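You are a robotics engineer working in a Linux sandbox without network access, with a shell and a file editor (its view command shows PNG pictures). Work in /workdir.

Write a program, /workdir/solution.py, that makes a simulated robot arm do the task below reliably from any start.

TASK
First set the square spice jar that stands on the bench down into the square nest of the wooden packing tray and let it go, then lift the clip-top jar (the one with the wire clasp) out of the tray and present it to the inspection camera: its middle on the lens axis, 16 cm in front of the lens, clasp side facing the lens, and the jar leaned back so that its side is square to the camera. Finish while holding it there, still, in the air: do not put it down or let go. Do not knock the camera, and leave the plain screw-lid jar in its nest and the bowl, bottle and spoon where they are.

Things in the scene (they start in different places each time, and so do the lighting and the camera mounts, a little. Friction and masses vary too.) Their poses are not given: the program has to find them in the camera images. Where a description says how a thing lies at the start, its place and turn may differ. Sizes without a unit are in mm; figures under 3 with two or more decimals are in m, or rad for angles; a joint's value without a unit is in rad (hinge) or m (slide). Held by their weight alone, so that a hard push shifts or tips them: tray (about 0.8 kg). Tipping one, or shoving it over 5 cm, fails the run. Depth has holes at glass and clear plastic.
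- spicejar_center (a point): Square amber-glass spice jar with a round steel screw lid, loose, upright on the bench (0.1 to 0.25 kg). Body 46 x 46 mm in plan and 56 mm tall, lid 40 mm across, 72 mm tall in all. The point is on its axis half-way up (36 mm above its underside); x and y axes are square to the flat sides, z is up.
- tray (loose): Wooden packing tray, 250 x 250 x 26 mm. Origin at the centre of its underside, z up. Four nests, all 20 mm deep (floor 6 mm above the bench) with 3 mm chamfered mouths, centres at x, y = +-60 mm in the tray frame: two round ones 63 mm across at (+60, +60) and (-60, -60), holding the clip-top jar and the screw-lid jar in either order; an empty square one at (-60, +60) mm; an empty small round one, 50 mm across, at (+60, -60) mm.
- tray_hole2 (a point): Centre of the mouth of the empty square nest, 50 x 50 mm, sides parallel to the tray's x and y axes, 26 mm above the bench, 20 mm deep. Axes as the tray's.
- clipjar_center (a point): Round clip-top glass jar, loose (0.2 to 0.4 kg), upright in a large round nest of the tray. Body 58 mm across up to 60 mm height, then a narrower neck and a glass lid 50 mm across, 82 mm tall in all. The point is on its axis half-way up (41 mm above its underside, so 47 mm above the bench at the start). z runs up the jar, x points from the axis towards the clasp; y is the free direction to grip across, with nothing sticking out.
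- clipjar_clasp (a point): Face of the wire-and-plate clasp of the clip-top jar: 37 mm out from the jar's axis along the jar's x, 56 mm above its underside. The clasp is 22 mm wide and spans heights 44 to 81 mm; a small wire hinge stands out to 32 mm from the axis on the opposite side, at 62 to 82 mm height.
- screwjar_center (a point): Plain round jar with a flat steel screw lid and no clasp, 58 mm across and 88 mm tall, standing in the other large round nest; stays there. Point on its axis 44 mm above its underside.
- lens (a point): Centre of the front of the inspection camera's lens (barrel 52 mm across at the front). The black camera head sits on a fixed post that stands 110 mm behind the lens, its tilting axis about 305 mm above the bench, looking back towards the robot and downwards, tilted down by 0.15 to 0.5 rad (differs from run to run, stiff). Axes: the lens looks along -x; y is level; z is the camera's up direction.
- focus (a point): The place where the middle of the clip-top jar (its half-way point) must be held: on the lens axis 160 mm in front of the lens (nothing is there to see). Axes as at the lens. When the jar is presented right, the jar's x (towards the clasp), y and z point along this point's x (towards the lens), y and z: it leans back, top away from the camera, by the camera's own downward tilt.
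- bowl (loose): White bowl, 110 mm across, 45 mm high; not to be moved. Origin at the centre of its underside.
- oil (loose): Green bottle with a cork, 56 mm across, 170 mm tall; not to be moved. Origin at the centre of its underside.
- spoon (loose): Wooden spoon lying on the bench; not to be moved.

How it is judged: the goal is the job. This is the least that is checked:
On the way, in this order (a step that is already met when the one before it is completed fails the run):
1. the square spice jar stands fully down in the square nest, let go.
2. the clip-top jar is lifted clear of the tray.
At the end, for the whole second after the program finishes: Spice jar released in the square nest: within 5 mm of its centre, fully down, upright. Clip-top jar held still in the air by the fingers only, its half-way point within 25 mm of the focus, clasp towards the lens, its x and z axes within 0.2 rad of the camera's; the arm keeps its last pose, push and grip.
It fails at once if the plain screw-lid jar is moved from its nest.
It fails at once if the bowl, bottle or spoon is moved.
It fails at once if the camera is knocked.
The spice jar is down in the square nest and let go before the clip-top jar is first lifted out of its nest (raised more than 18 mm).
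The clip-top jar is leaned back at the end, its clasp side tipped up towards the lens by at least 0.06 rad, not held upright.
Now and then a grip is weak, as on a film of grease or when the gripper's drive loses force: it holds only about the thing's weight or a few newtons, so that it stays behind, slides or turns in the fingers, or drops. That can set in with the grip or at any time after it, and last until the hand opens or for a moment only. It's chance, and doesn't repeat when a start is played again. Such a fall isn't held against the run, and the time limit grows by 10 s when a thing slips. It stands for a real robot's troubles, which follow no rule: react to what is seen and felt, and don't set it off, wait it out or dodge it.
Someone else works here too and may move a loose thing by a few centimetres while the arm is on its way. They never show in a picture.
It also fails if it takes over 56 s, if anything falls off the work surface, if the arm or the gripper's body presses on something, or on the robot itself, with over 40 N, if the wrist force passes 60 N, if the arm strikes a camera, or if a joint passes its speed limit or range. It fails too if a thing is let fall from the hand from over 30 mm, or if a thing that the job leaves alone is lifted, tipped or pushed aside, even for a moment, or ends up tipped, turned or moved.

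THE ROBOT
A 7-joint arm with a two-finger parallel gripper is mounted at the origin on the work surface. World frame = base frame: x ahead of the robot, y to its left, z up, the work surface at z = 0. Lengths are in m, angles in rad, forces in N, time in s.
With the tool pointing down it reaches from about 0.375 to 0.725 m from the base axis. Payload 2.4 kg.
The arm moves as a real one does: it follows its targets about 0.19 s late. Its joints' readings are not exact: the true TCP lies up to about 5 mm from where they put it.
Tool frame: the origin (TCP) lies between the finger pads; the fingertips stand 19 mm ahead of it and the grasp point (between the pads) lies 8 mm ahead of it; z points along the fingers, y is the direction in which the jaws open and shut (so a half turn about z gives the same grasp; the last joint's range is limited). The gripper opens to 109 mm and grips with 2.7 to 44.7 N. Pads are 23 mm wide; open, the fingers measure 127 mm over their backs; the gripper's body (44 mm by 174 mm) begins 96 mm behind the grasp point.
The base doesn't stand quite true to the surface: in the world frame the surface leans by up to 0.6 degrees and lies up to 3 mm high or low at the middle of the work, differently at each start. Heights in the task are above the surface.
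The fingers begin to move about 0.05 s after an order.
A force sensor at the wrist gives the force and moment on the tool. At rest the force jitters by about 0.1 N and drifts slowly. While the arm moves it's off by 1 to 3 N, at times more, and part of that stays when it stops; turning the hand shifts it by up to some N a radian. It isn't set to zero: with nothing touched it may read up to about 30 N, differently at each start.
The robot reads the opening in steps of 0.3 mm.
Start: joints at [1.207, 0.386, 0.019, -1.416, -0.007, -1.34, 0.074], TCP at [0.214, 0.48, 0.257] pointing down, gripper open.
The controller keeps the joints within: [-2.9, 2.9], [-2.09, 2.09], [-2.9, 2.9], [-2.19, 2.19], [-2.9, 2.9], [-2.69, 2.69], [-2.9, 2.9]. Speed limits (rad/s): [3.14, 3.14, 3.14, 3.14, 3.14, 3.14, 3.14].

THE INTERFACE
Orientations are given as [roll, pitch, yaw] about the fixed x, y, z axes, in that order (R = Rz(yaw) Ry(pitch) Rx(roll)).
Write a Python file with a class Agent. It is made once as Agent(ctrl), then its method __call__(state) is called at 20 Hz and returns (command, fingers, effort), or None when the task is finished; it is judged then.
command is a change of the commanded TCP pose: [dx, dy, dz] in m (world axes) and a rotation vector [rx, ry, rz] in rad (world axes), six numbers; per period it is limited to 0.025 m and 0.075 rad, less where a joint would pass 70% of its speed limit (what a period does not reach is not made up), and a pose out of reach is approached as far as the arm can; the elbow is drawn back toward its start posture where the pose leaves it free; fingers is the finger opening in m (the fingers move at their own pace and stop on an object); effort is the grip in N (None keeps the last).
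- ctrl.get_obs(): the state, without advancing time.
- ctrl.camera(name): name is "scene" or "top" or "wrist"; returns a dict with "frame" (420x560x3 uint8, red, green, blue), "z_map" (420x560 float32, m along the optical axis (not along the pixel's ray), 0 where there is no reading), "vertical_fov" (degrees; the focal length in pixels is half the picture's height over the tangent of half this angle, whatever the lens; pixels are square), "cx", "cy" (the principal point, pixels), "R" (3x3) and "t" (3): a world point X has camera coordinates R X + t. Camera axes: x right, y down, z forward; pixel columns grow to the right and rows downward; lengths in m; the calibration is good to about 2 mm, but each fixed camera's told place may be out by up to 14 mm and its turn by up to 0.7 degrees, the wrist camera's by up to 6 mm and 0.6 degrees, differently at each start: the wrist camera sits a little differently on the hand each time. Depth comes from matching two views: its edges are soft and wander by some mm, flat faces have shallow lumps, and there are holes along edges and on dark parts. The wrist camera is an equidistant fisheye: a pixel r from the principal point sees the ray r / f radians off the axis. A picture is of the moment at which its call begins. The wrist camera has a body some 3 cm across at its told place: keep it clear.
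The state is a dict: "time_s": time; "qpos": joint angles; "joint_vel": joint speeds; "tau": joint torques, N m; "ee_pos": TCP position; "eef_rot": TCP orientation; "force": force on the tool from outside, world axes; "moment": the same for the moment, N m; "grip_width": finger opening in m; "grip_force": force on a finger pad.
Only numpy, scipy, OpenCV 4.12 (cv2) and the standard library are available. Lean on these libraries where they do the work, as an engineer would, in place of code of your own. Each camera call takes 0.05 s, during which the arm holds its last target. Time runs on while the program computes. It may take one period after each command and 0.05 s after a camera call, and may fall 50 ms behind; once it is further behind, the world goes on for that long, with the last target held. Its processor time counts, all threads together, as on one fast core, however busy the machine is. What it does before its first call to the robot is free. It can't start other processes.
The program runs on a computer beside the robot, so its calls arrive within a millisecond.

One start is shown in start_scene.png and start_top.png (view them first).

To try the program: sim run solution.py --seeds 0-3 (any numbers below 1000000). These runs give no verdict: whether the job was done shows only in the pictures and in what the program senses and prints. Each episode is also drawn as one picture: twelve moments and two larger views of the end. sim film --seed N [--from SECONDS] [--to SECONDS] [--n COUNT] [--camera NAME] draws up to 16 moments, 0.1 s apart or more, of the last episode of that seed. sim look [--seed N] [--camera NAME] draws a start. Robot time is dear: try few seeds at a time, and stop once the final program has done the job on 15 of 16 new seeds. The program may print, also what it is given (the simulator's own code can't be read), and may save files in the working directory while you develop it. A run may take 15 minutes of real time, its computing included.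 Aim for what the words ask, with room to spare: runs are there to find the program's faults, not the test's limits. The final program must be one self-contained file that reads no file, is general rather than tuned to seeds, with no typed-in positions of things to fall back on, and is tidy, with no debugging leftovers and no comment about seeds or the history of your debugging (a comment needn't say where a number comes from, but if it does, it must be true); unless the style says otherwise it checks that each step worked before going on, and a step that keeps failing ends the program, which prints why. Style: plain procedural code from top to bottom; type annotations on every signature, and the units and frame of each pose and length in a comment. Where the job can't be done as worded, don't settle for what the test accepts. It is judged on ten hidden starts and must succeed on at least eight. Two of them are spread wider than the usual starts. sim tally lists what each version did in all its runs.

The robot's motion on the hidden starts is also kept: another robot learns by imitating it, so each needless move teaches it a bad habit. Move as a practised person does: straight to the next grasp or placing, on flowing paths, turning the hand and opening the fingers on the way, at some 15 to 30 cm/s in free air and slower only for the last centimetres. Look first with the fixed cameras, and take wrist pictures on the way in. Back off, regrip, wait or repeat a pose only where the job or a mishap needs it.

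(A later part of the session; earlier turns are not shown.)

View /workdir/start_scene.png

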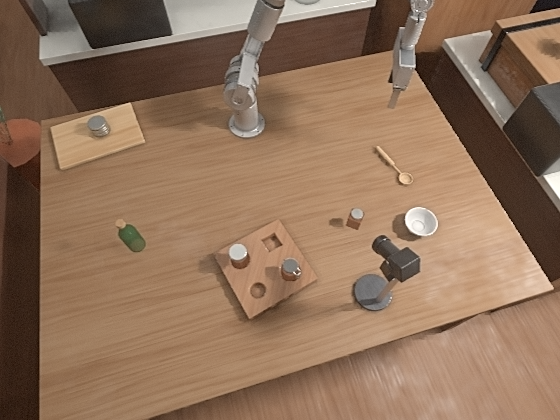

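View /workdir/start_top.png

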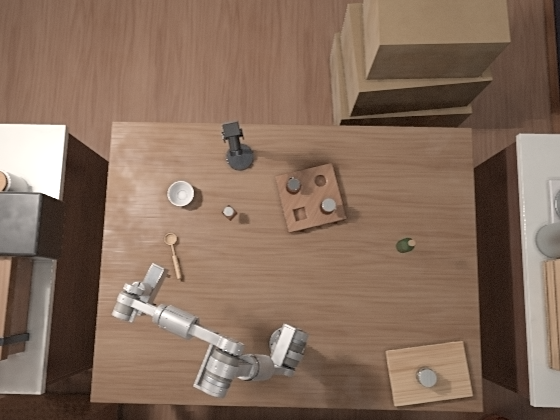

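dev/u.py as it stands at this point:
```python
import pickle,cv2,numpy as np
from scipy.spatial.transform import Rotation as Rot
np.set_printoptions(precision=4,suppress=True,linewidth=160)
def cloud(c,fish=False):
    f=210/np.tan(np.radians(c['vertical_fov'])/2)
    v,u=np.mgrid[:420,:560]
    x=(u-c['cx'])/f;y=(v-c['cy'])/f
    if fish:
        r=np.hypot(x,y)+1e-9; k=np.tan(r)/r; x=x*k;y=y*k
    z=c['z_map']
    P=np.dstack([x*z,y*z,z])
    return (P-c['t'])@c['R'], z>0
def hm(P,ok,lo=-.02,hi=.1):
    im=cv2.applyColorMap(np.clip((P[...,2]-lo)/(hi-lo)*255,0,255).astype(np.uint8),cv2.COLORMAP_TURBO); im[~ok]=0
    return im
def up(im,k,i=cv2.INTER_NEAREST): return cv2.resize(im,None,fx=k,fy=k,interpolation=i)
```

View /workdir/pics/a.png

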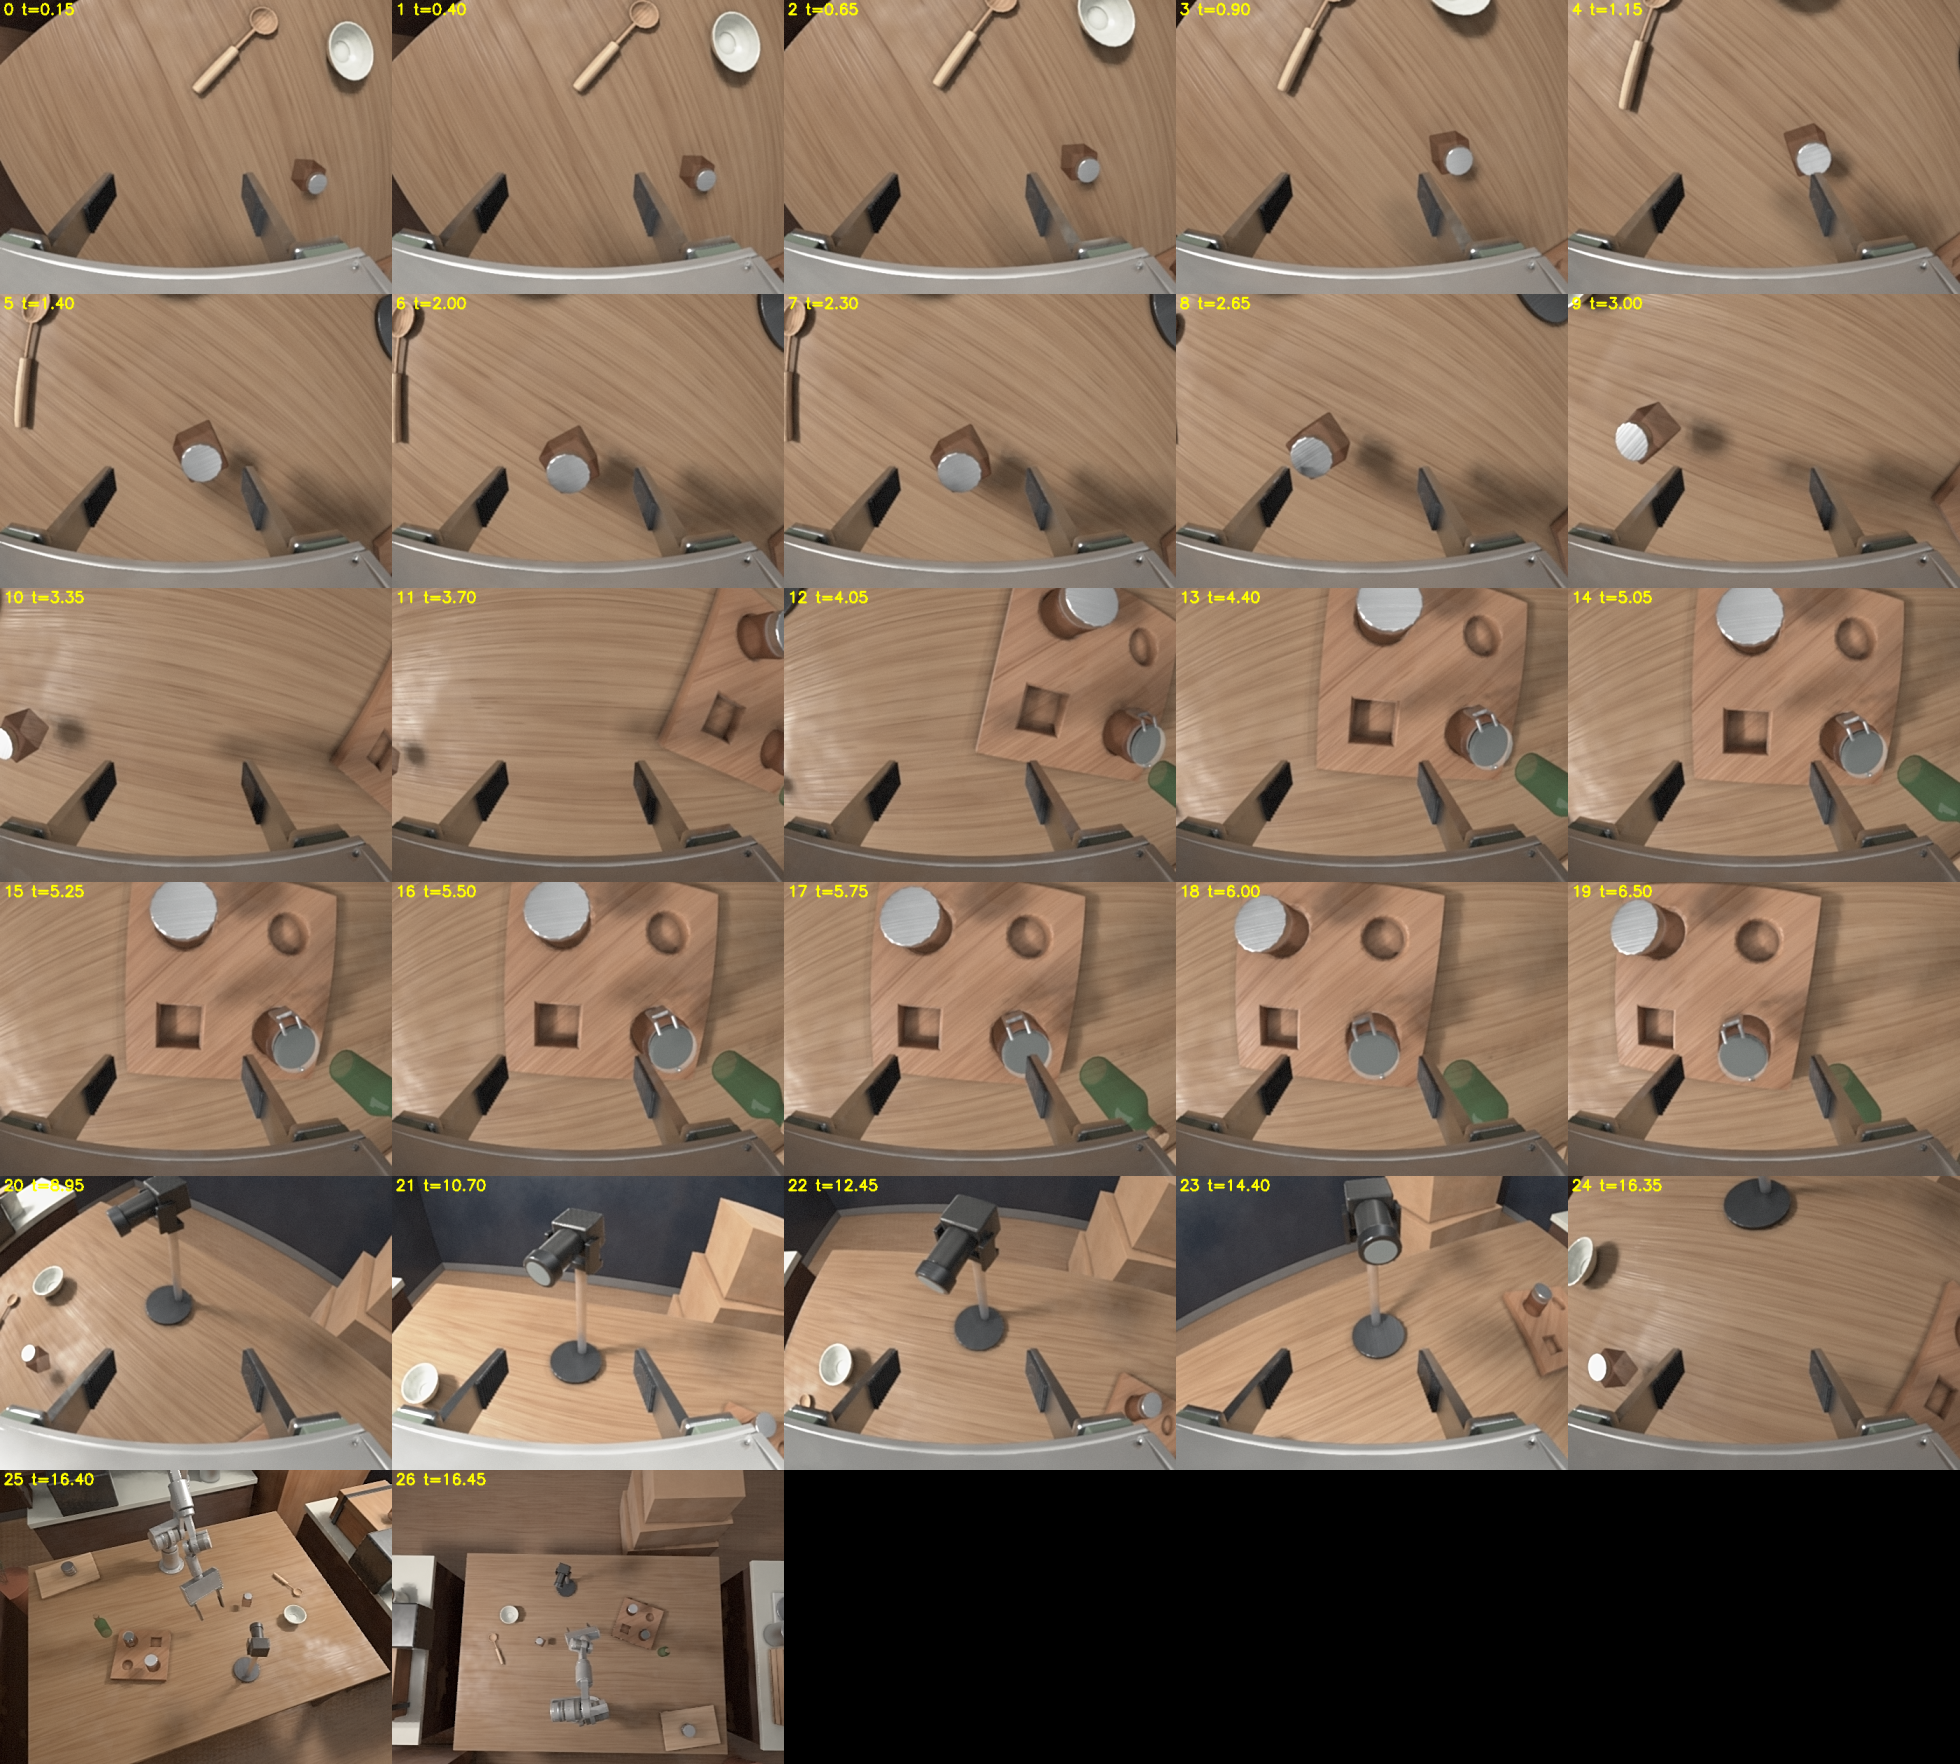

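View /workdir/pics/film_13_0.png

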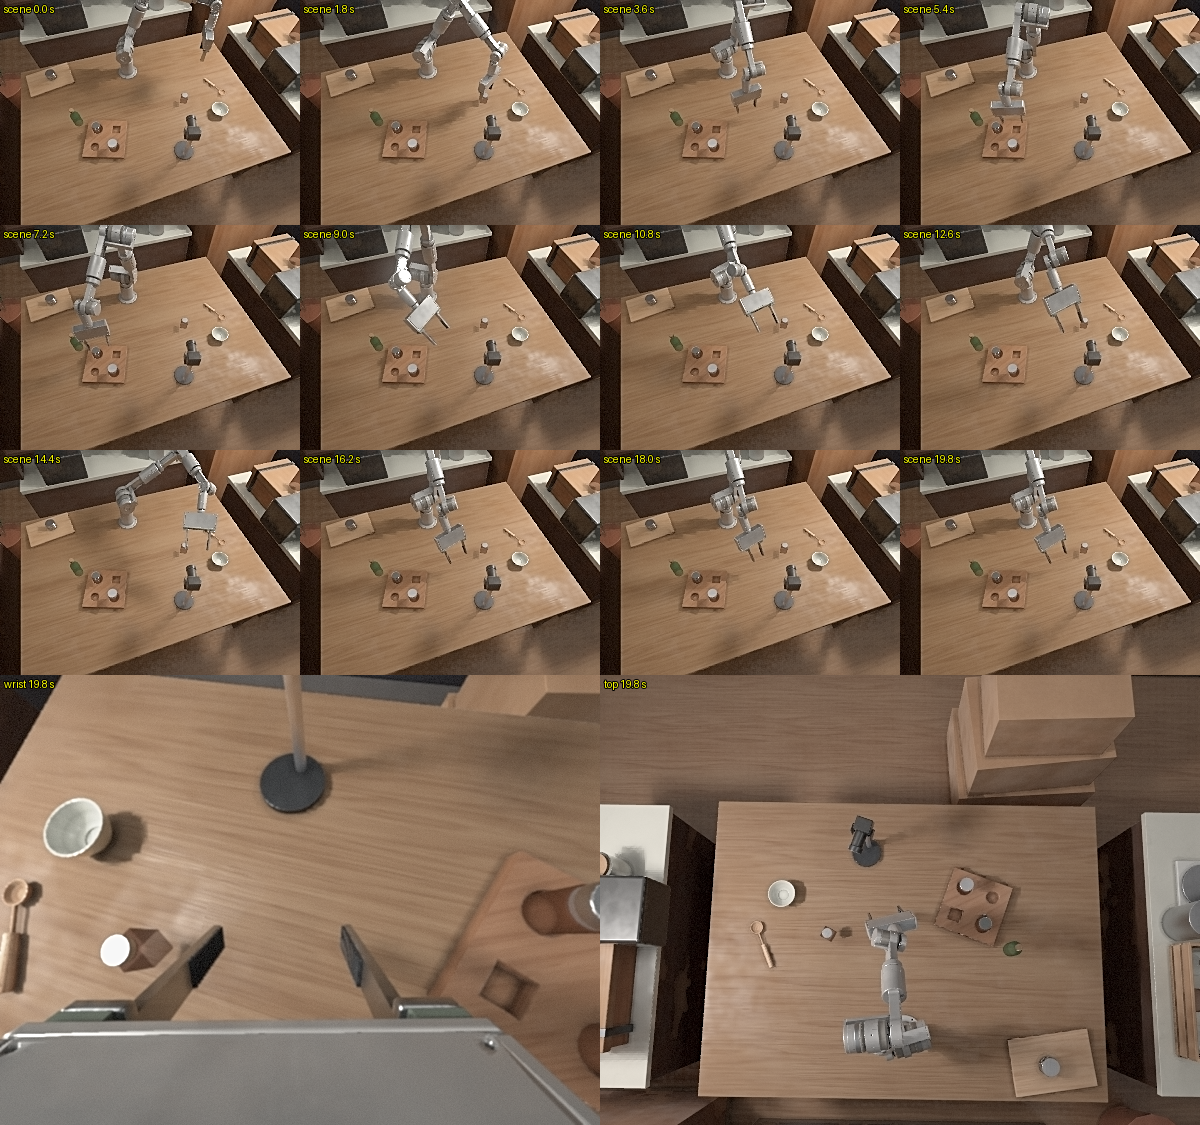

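```bash
cd /workdir; cat > dev/fk.py <<'E'
from u import *
from scipy.optimize import least_squares
log,pics=pickle.load(open('data/ex1.pkl','rb'))
Q=np.array([l[0]['qpos'] for l in log]);P=np.array([l[0]['ee_pos'] for l in log]);R=Rot.from_euler('xyz',[l[0]['eef_rot'] for l in log])
import itertools
best=[]
for s in itertools.product((1,-1),repeat=6):
    ax=np.array([[0,0,1],[0,s[0],0],[0,0,s[1]],[0,s[2],0],[0,0,s[3]],[0,s[4],0],[0,0,s[5]]])
    M=Rot.identity(len(Q));Ms=[]
    for j in range(7): M=M*Rot.from_rotvec(Q[:,j:j+1]*ax[j]);Ms.append(M.as_matrix())
    E=M.inv()*R;e=(E*E.mean().inv()).magnitude().mean();best.append((e,s,E.mean().as_euler('xyz'),Ms))
best.sort(key=lambda b:b[0]);print([b[:3] for b in best[:3]])
Ms=best[0][3]
A=np.concatenate([np.tile(np.eye(3),(len(Q),1,1))]+Ms,2).reshape(-1,24)
x=np.linalg.lstsq(A,P.ravel(),rcond=1e-5)[0];print(x.reshape(-1,3),np.abs(A@x-P.ravel()).max())
E
python3 dev/fk.py
cat > dev/m7.py <<'E'
from u import *
log,pics=pickle.load(open('data/ex1.pkl','rb'))
rows=[]
for k,sl in ((6,np.s_[150:330,170:350]),(14,np.s_[130:310,150:330]),(19,np.s_[150:330,170:350]),(21,np.s_[20:200,150:330])):
    c=pics[k][2];P,ok=cloud(c,True)
    rows.append(np.vstack([up(c['frame'][sl][:,:,::-1],2.7,cv2.INTER_CUBIC),up(hm(P,ok,*((-.01,.1) if k<20 else (.2,.36)))[sl],2.7)]))
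cv2.imwrite('pics/a.png',np.hstack(rows))
E
python3 dev/m7.py
```

View /workdir/pics/a.png

```text
[(np.float64(3.413836386701698e-16), (1, 1, -1, 1, -1, 1), array([0.    , 0.    , 3.1416])), (np.float64(0.4199913486262748), (1, 1, 1, -1, -1, -1), array([ 3.1392,  0.417 , -0.0864])), (np.float64(0.5972170942553554), (-1, 1, -1, 1, -1, 1), array([-0.111 , -0.4687,  3.0629]))]
[[ 0.      0.      0.1129]
 [-0.      0.0318  0.1129]
 [ 0.      0.0318  0.2338]
 [-0.     -0.0316  0.2338]
 [-0.     -0.0316  0.178 ]
 [ 0.     -0.018   0.178 ]
 [-0.     -0.018   0.1598]
 [ 0.      0.      0.1598]] 9.43689570931383e-16
```

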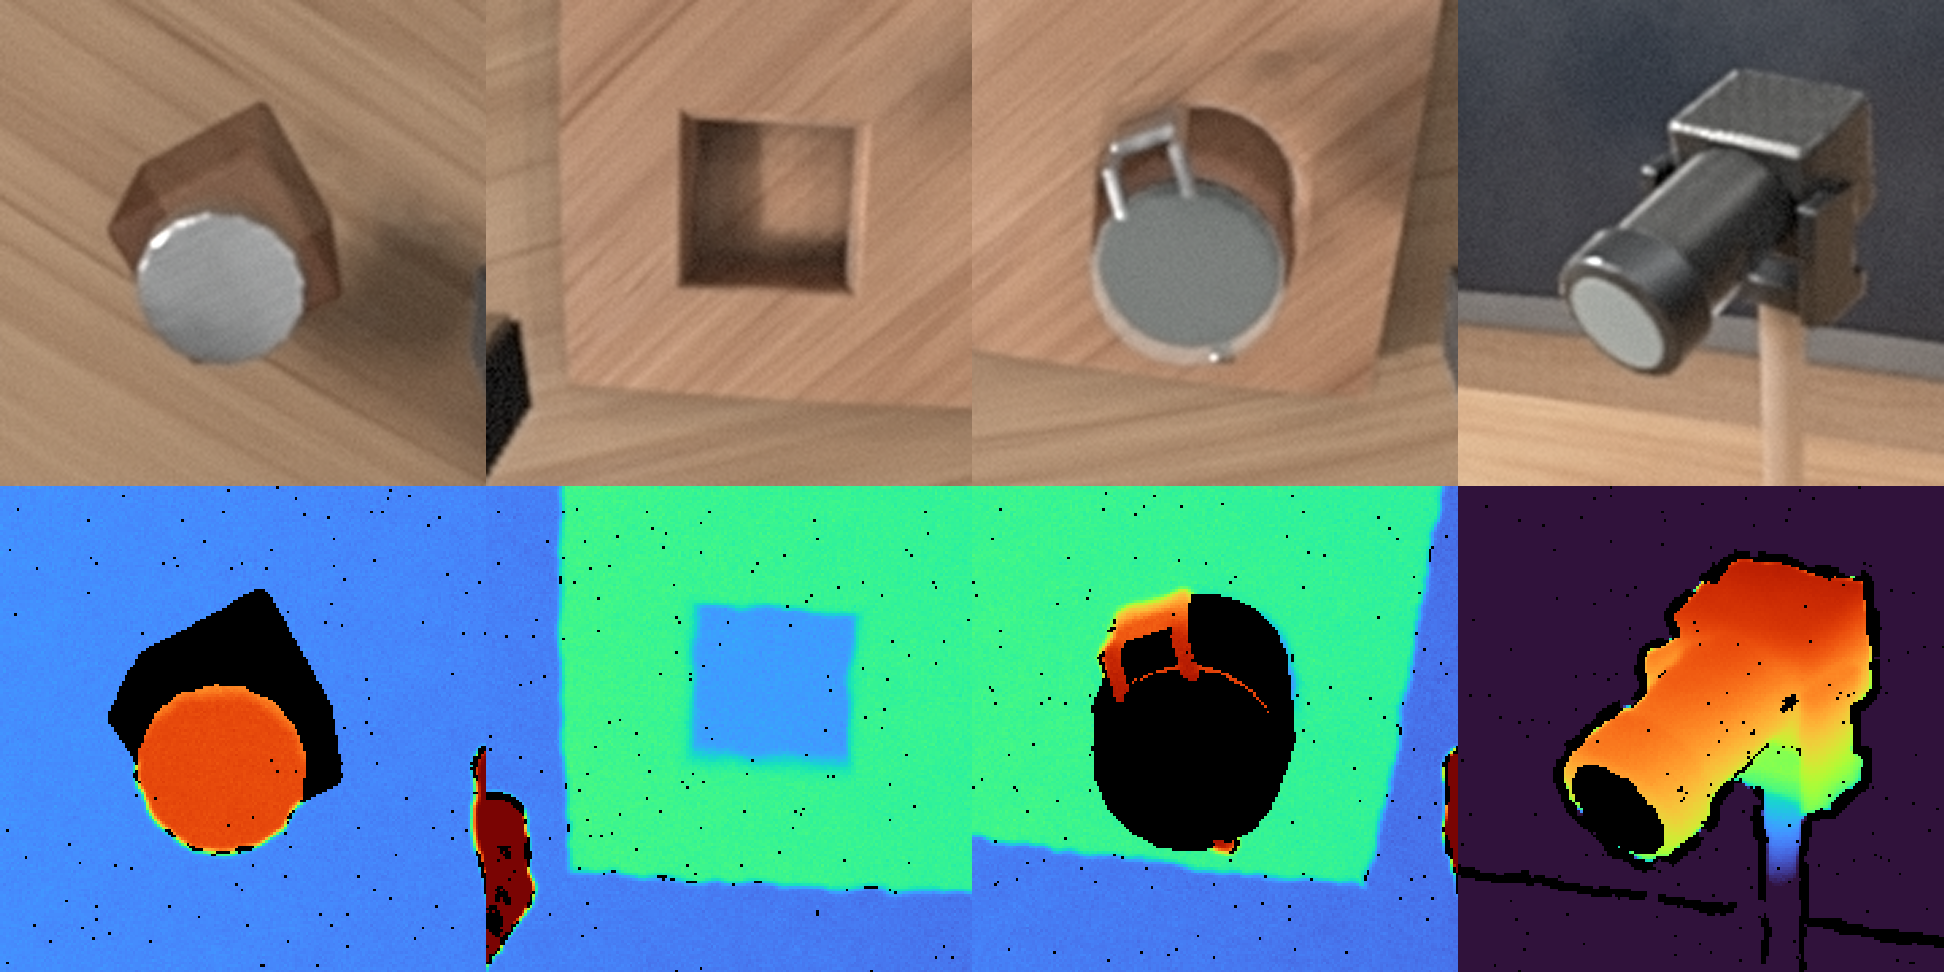

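```bash
cd /workdir; cat >> dev/u.py <<'E'
def plot(pts,cols,ax,lim,k=5000,flip=False):
    (a0,a1),(b0,b1)=lim
    im=np.full((int((b1-b0)*k),int((a1-a0)*k),3),255,np.uint8)
    for g in np.arange(-.4,.4,.01):
        c=(150,150,150) if abs(g)<1e-6 else (200,200,200) if abs(round(g*100))%5==0 else (232,232,232)
        cv2.line(im,(int((g-a0)*k),0),(int((g-a0)*k),9999),c); cv2.line(im,(0,int((g-b0)*k)),(9999,int((g-b0)*k)),c)
    for p,c in zip(pts,cols):
        u=((p[:,ax[0]]-a0)*k).astype(int);v=((p[:,ax[1]]-b0)*k).astype(int)
        m=(u>=0)&(v>=0)&(u<im.shape[1]-1)&(v<im.shape[0]-1)
        for a in(0,1):
            for b in(0,1): im[v[m]+a,u[m]+b]=c
    return im[::-1].copy() if flip else im
E
cat > dev/m8.py <<'E'
from u import *
from scipy.optimize import least_squares
log,pics=pickle.load(open('data/ex1.pkl','rb'))
pts=[]
for k in (20,21,22,23):
    P,ok=cloud(pics[k][2],True)
    z=pics[k][2]['z_map'];flat=(cv2.dilate(z,np.ones((3,3)))-cv2.erode(z,np.ones((3,3))))<.012
    W=P[ok&flat];W=W[(np.linalg.norm(W[:,:2]-[.75,.16],axis=1)<.14)&(W[:,2]>.014)];pts.append(W)
A=np.vstack(pts)
def loc(p,W): return (W-p[:3])@Rot.from_euler('ZY',[p[3],-p[4]]).as_matrix()
def res(p):
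    L=loc(p,A[A[:,2]>.24]);x=L[:,0]
    r=np.hypot(L[:,1],L[:,2])
    barrel=np.maximum(r-p[5],abs(x+.07)-.04); hood=np.maximum(r-.026,np.maximum(-.11-x,x-p[6]))
    box=np.max([abs(L[:,1])-p[7],abs(L[:,2])-p[8],p[9]-x,x-.04],0)
    return np.min([barrel,hood,box],0)
p=least_squares(res,[.76,.15,.31,-.4,.3,.023,-.09,.03,.03,-.03],loss='cauchy',f_scale=.001,x_scale=[1,1,1,10,10,1,1,1,1,1]).x;print(p)
cols=[(255,0,0),(0,0,255),(0,160,0),(0,0,0)]
L=[loc(p,W) for W in pts];q=p.copy();q[4]=0;q[2]=0;M=[loc(q,W) for W in pts]
a=np.vstack([plot(L,cols,(0,2),((-.12,.08),(-.09,.05)),4000,True),plot([l[l[:,2]>-.07] for l in L],cols,(0,1),((-.12,.08),(-.07,.07)),4000,True)])
b=plot(M,cols,(0,2),((-.13,.08),(0,.37)),3000,True);c=plot(M,cols,(1,2),((-.08,.08),(0,.37)),3000,True)
cv2.imwrite('pics/a.png',np.hstack([a[:1100],b[:1100],c[:1100]]))
E
python3 dev/m8.py
```

View /workdir/pics/a.png

```text
[ 0.7631  0.1558  0.3121 -0.3107  0.156   0.0243 -0.0906  0.0336  0.0304 -0.0347]
```

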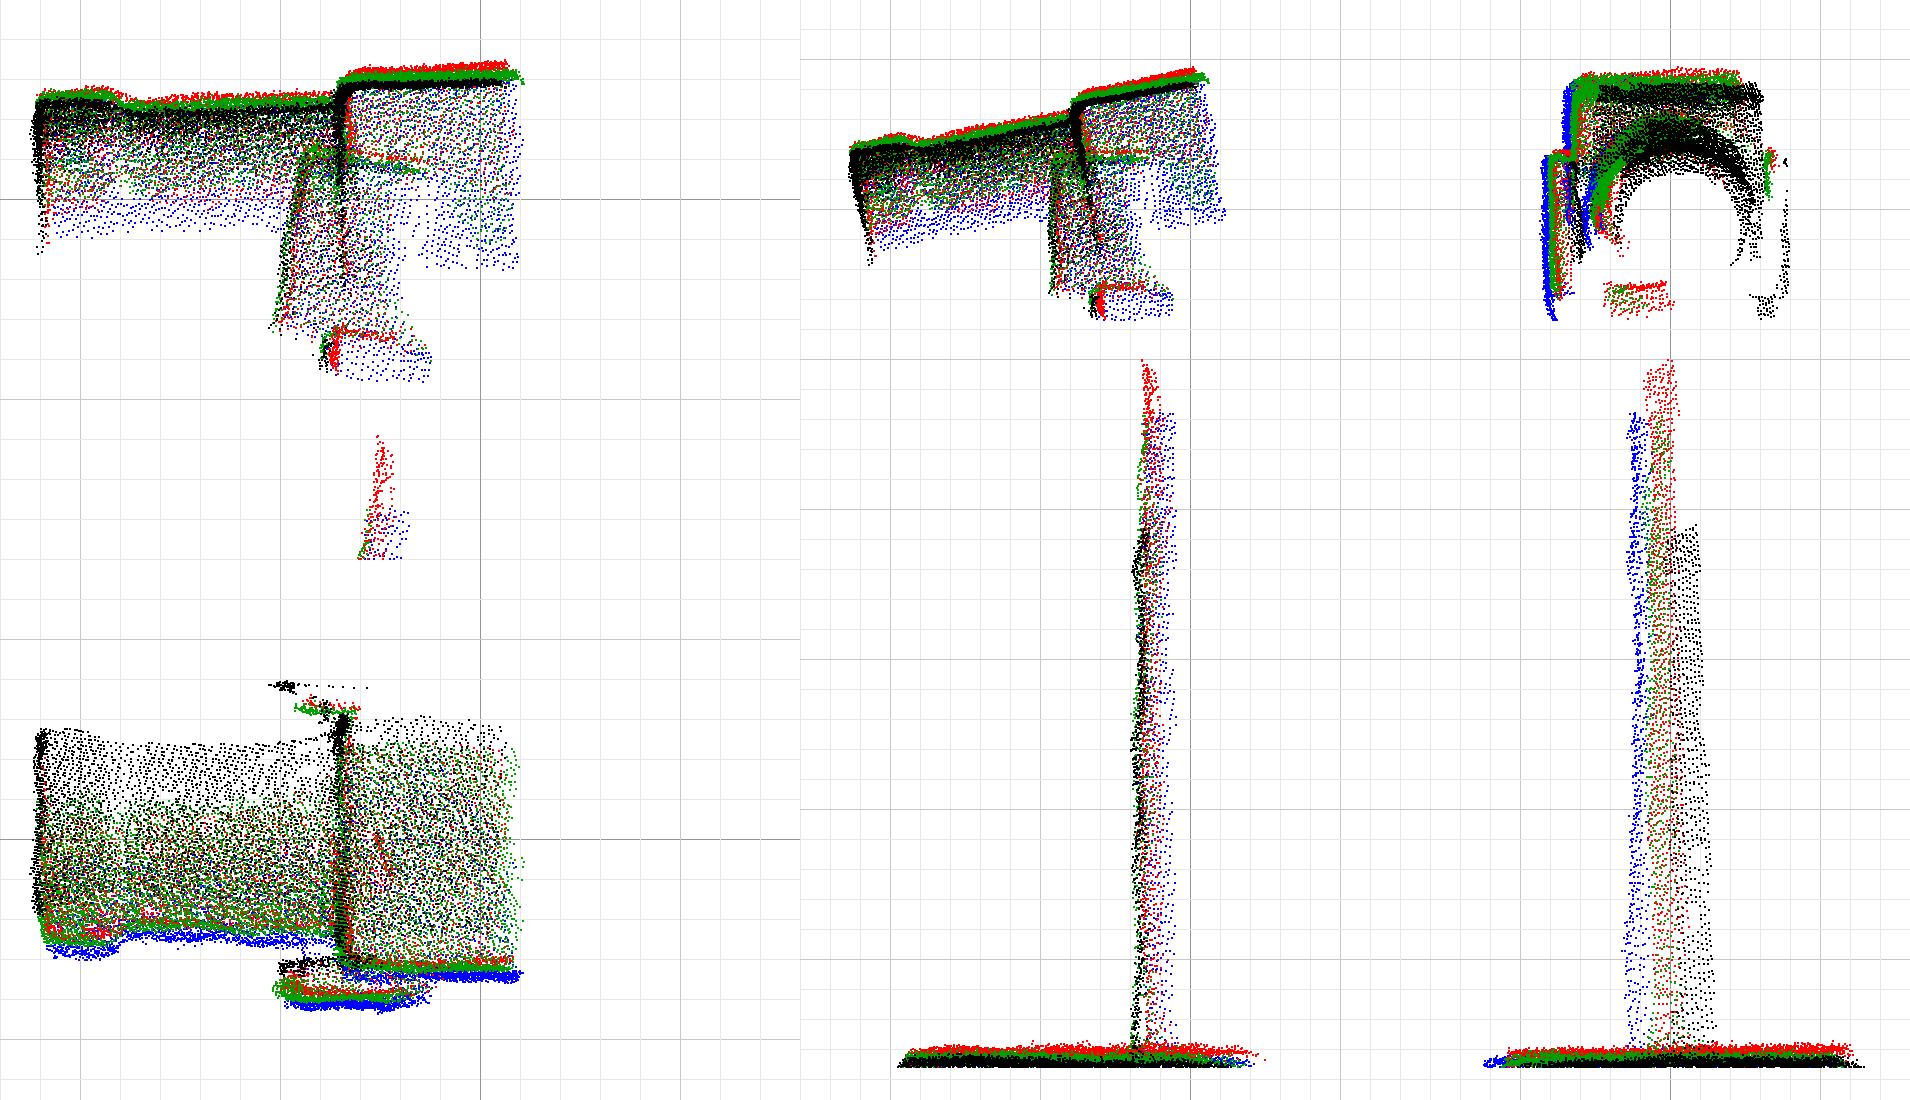

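```bash
cd /workdir; cat > dev/m9.py <<'E'
from u import *
from scipy.optimize import least_squares
log,pics=pickle.load(open('data/ex1.pkl','rb'))
off=np.array([.0026,-.0012*-1*-1+0.0,0]);off=np.array([.0026,-.0012,.0019])
def view(k):
    o,c=pics[k][1:];P,ok=cloud(c,True);R=Rot.from_euler('xyz',o['eef_rot']).as_matrix();P=P+R@off
    z=c['z_map'];flat=(cv2.dilate(z,np.ones((3,3)))-cv2.erode(z,np.ones((3,3))))<.012
    W=P[ok];W=W[(abs(W[:,2])<.025)&(W[:,0]<.85)][::7];A=np.c_[np.ones(len(W)),W[:,:2]];m=W[:,2]<.018
    for th in (.006,.003,.003):
        q=np.linalg.lstsq(A[m],W[m,2],rcond=None)[0];m=abs(A@q-W[:,2])<th
    n=np.array([-q[1],-q[2],1]);Rl=Rot.align_vectors([[0,0,1]],[n/np.linalg.norm(n)])[0].as_matrix();o0=np.array([.6,0,q[0]+.6*q[1]])
    return (P-o0)@Rl.T+[.6,0,0],ok,flat
pts=[]
for k in (20,21,22,23):
    P,ok,flat=view(k);W=P[ok&flat];pts.append(W[(np.linalg.norm(W[:,:2]-[.75,.16],axis=1)<.14)&(W[:,2]>.004)])
def loc(p,W): return (W-p[:3])@Rot.from_euler('ZY',[p[3],-p[4]]).as_matrix()
def res(p,A):
    L=loc(p,A[A[:,2]>.265]);x=L[:,0]
    r=np.hypot(L[:,1],L[:,2])
    barrel=np.maximum(r-p[5],abs(x-.05)-.04); hood=np.maximum(r-.026,np.maximum(-x,x-p[6]))
    box=np.max([abs(L[:,1])-p[7],abs(L[:,2])-p[8],p[9]-x,x-.13],0)
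    return np.min([barrel,hood,box],0)
def full(p): return np.concatenate([res(np.r_[p[:3]+(p[10+3*(i-1):10+3*i] if i else 0),p[3:10]],pts[i][::3]) for i in range(4)])
p=least_squares(full,[.66,.19,.29,-.31,.17,.023,.02,.03,.03,.075]+[0]*9,loss='cauchy',f_scale=.0007,x_scale=[1,1,1,10,10]+[1]*14).x;print(p)
cols=[(255,0,0),(0,0,255),(0,160,0),(0,0,0)]
pts=[W-(p[10+3*(i-1):10+3*i] if i else 0) for i,W in enumerate(pts)]
L=[loc(p,W) for W in pts];q=p.copy();q[4]=0;q[2]=0;M=[loc(q,W) for W in pts]
for m in M:
    d=m[(m[:,2]>.005)&(m[:,2]<.009)];f=least_squares(lambda c:np.hypot(*(d[:,:2]-c[:2]).T)-c[2],[.07,0,.06],loss='cauchy',f_scale=.001).x
    d=m[(m[:,2]>.03)&(m[:,2]<.22)];g=least_squares(lambda c:np.hypot(*(d[:,:2]-c[:2]).T)-c[2],[.105,0,.011],loss='cauchy',f_scale=.001).x
    print('disc',f,'post',g,np.median(m[m[:,2]<.02,2]))
a=np.vstack([plot(L,cols,(0,2),((-.01,.15),(-.09,.05)),4000,True),plot([l[l[:,2]>-.07] for l in L],cols,(0,1),((-.01,.15),(-.07,.07)),4000,True)])
b=plot(M,cols,(0,2),((-.01,.15),(0,.37)),3000,True);c=plot(M,cols,(1,2),((-.08,.08),(0,.37)),3000,True)
cv2.imwrite('pics/a.png',np.hstack([a[:1100],b[:1100],c[:1100]]))
# clasp
J=[]
for k in(13,15,18,19):
    P,ok,flat=view(k);W=P[ok&flat];J.append(W[(np.linalg.norm(W[:,:2]-[.44,-.32],axis=1)<.055)&(W[:,2]>.035)&(W[:,2]<.1)]-[.44,-.32,.006])
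# hand
H=[]
for c,o in [(pics[25][2],pics[25][1]),(pics[26][2],pics[26][1])]+[(d['scene'],d['st']) for d in [pickle.load(open('data/s0.pkl','rb'))]]:
    P,ok=cloud(c);z=c['z_map'];flat=(cv2.dilate(z,np.ones((3,3)))-cv2.erode(z,np.ones((3,3))))<.025
    T=(P[ok&flat]-o['ee_pos'])@Rot.from_euler('xyz',o['eef_rot']).as_matrix();H.append(T[(abs(T[:,:2]).max(1)<.13)&(T[:,2]<.03)&(T[:,2]>-.42)])
cv2.imwrite('pics/b.png',np.hstack([plot(J,cols,(0,1),((-.05,.06),(-.05,.05)),5000,True)[:500],plot(J,cols,(0,2),((-.05,.06),(0,.1)),5000,True)[:500]]))
cv2.imwrite('pics/c.png',np.hstack([plot(H,cols,(0,2),((-.13,.13),(-.4,.03)),2000),plot(H,cols,(1,2),((-.13,.13),(-.4,.03)),2000)]))
# lag
t=np.array([l[0]['time_s'] for l in log]);C=np.array([l[1] for l in log]);X=np.array([l[0]['ee_pos'] for l in log]);k=np.round(t/.05).astype(int)
idx=np.searchsorted(k,np.arange(k[-1]+1),'right')-1;Cg=C[idx]
m=(k>10)&(t<9);A=np.stack([Cg[k[m]-j]-Cg[k[m]] for j in range(1,10)],-1).reshape(-1,9);y=(X[m]-Cg[k[m]]).ravel()
h=np.linalg.lstsq(A,y,rcond=None)[0];print(h,h.sum(),(A@h-y).std(),abs(A@h-y).max())
E
python3 dev/m9.py
```

View /workdir/pics/a.png

View /workdir/pics/b.png

View /workdir/pics/c.png

```text
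[ 0.6607  0.1908  0.2898 -0.3147  0.1886  0.0231  0.0192  0.0316  0.028   0.0753  0.0049  0.0037 -0.      0.0015  0.0035 -0.      0.0033  0.0043 -0.    ]
disc [ 0.0707 -0.0006  0.0595] post [ 0.1009 -0.0013  0.0089] 0.012012660434567968
disc [ 0.0707 -0.001   0.0587] post [ 0.0993 -0.0006  0.0082] 0.012069407552580147
disc [ 0.0713 -0.0001  0.059 ] post [ 0.1    -0.0005  0.0087] 0.011516208883313797
disc [0.0699 0.0003 0.0582] post [0.102  0.0008 0.0104] 0.011734956415955308
[ 0.2409  0.1099  0.1854  0.0379  0.1098  0.2583  0.2494 -0.0715  0.03  ] 1.1500750370714306 0.0013442043097948993 0.005603455290258526
```

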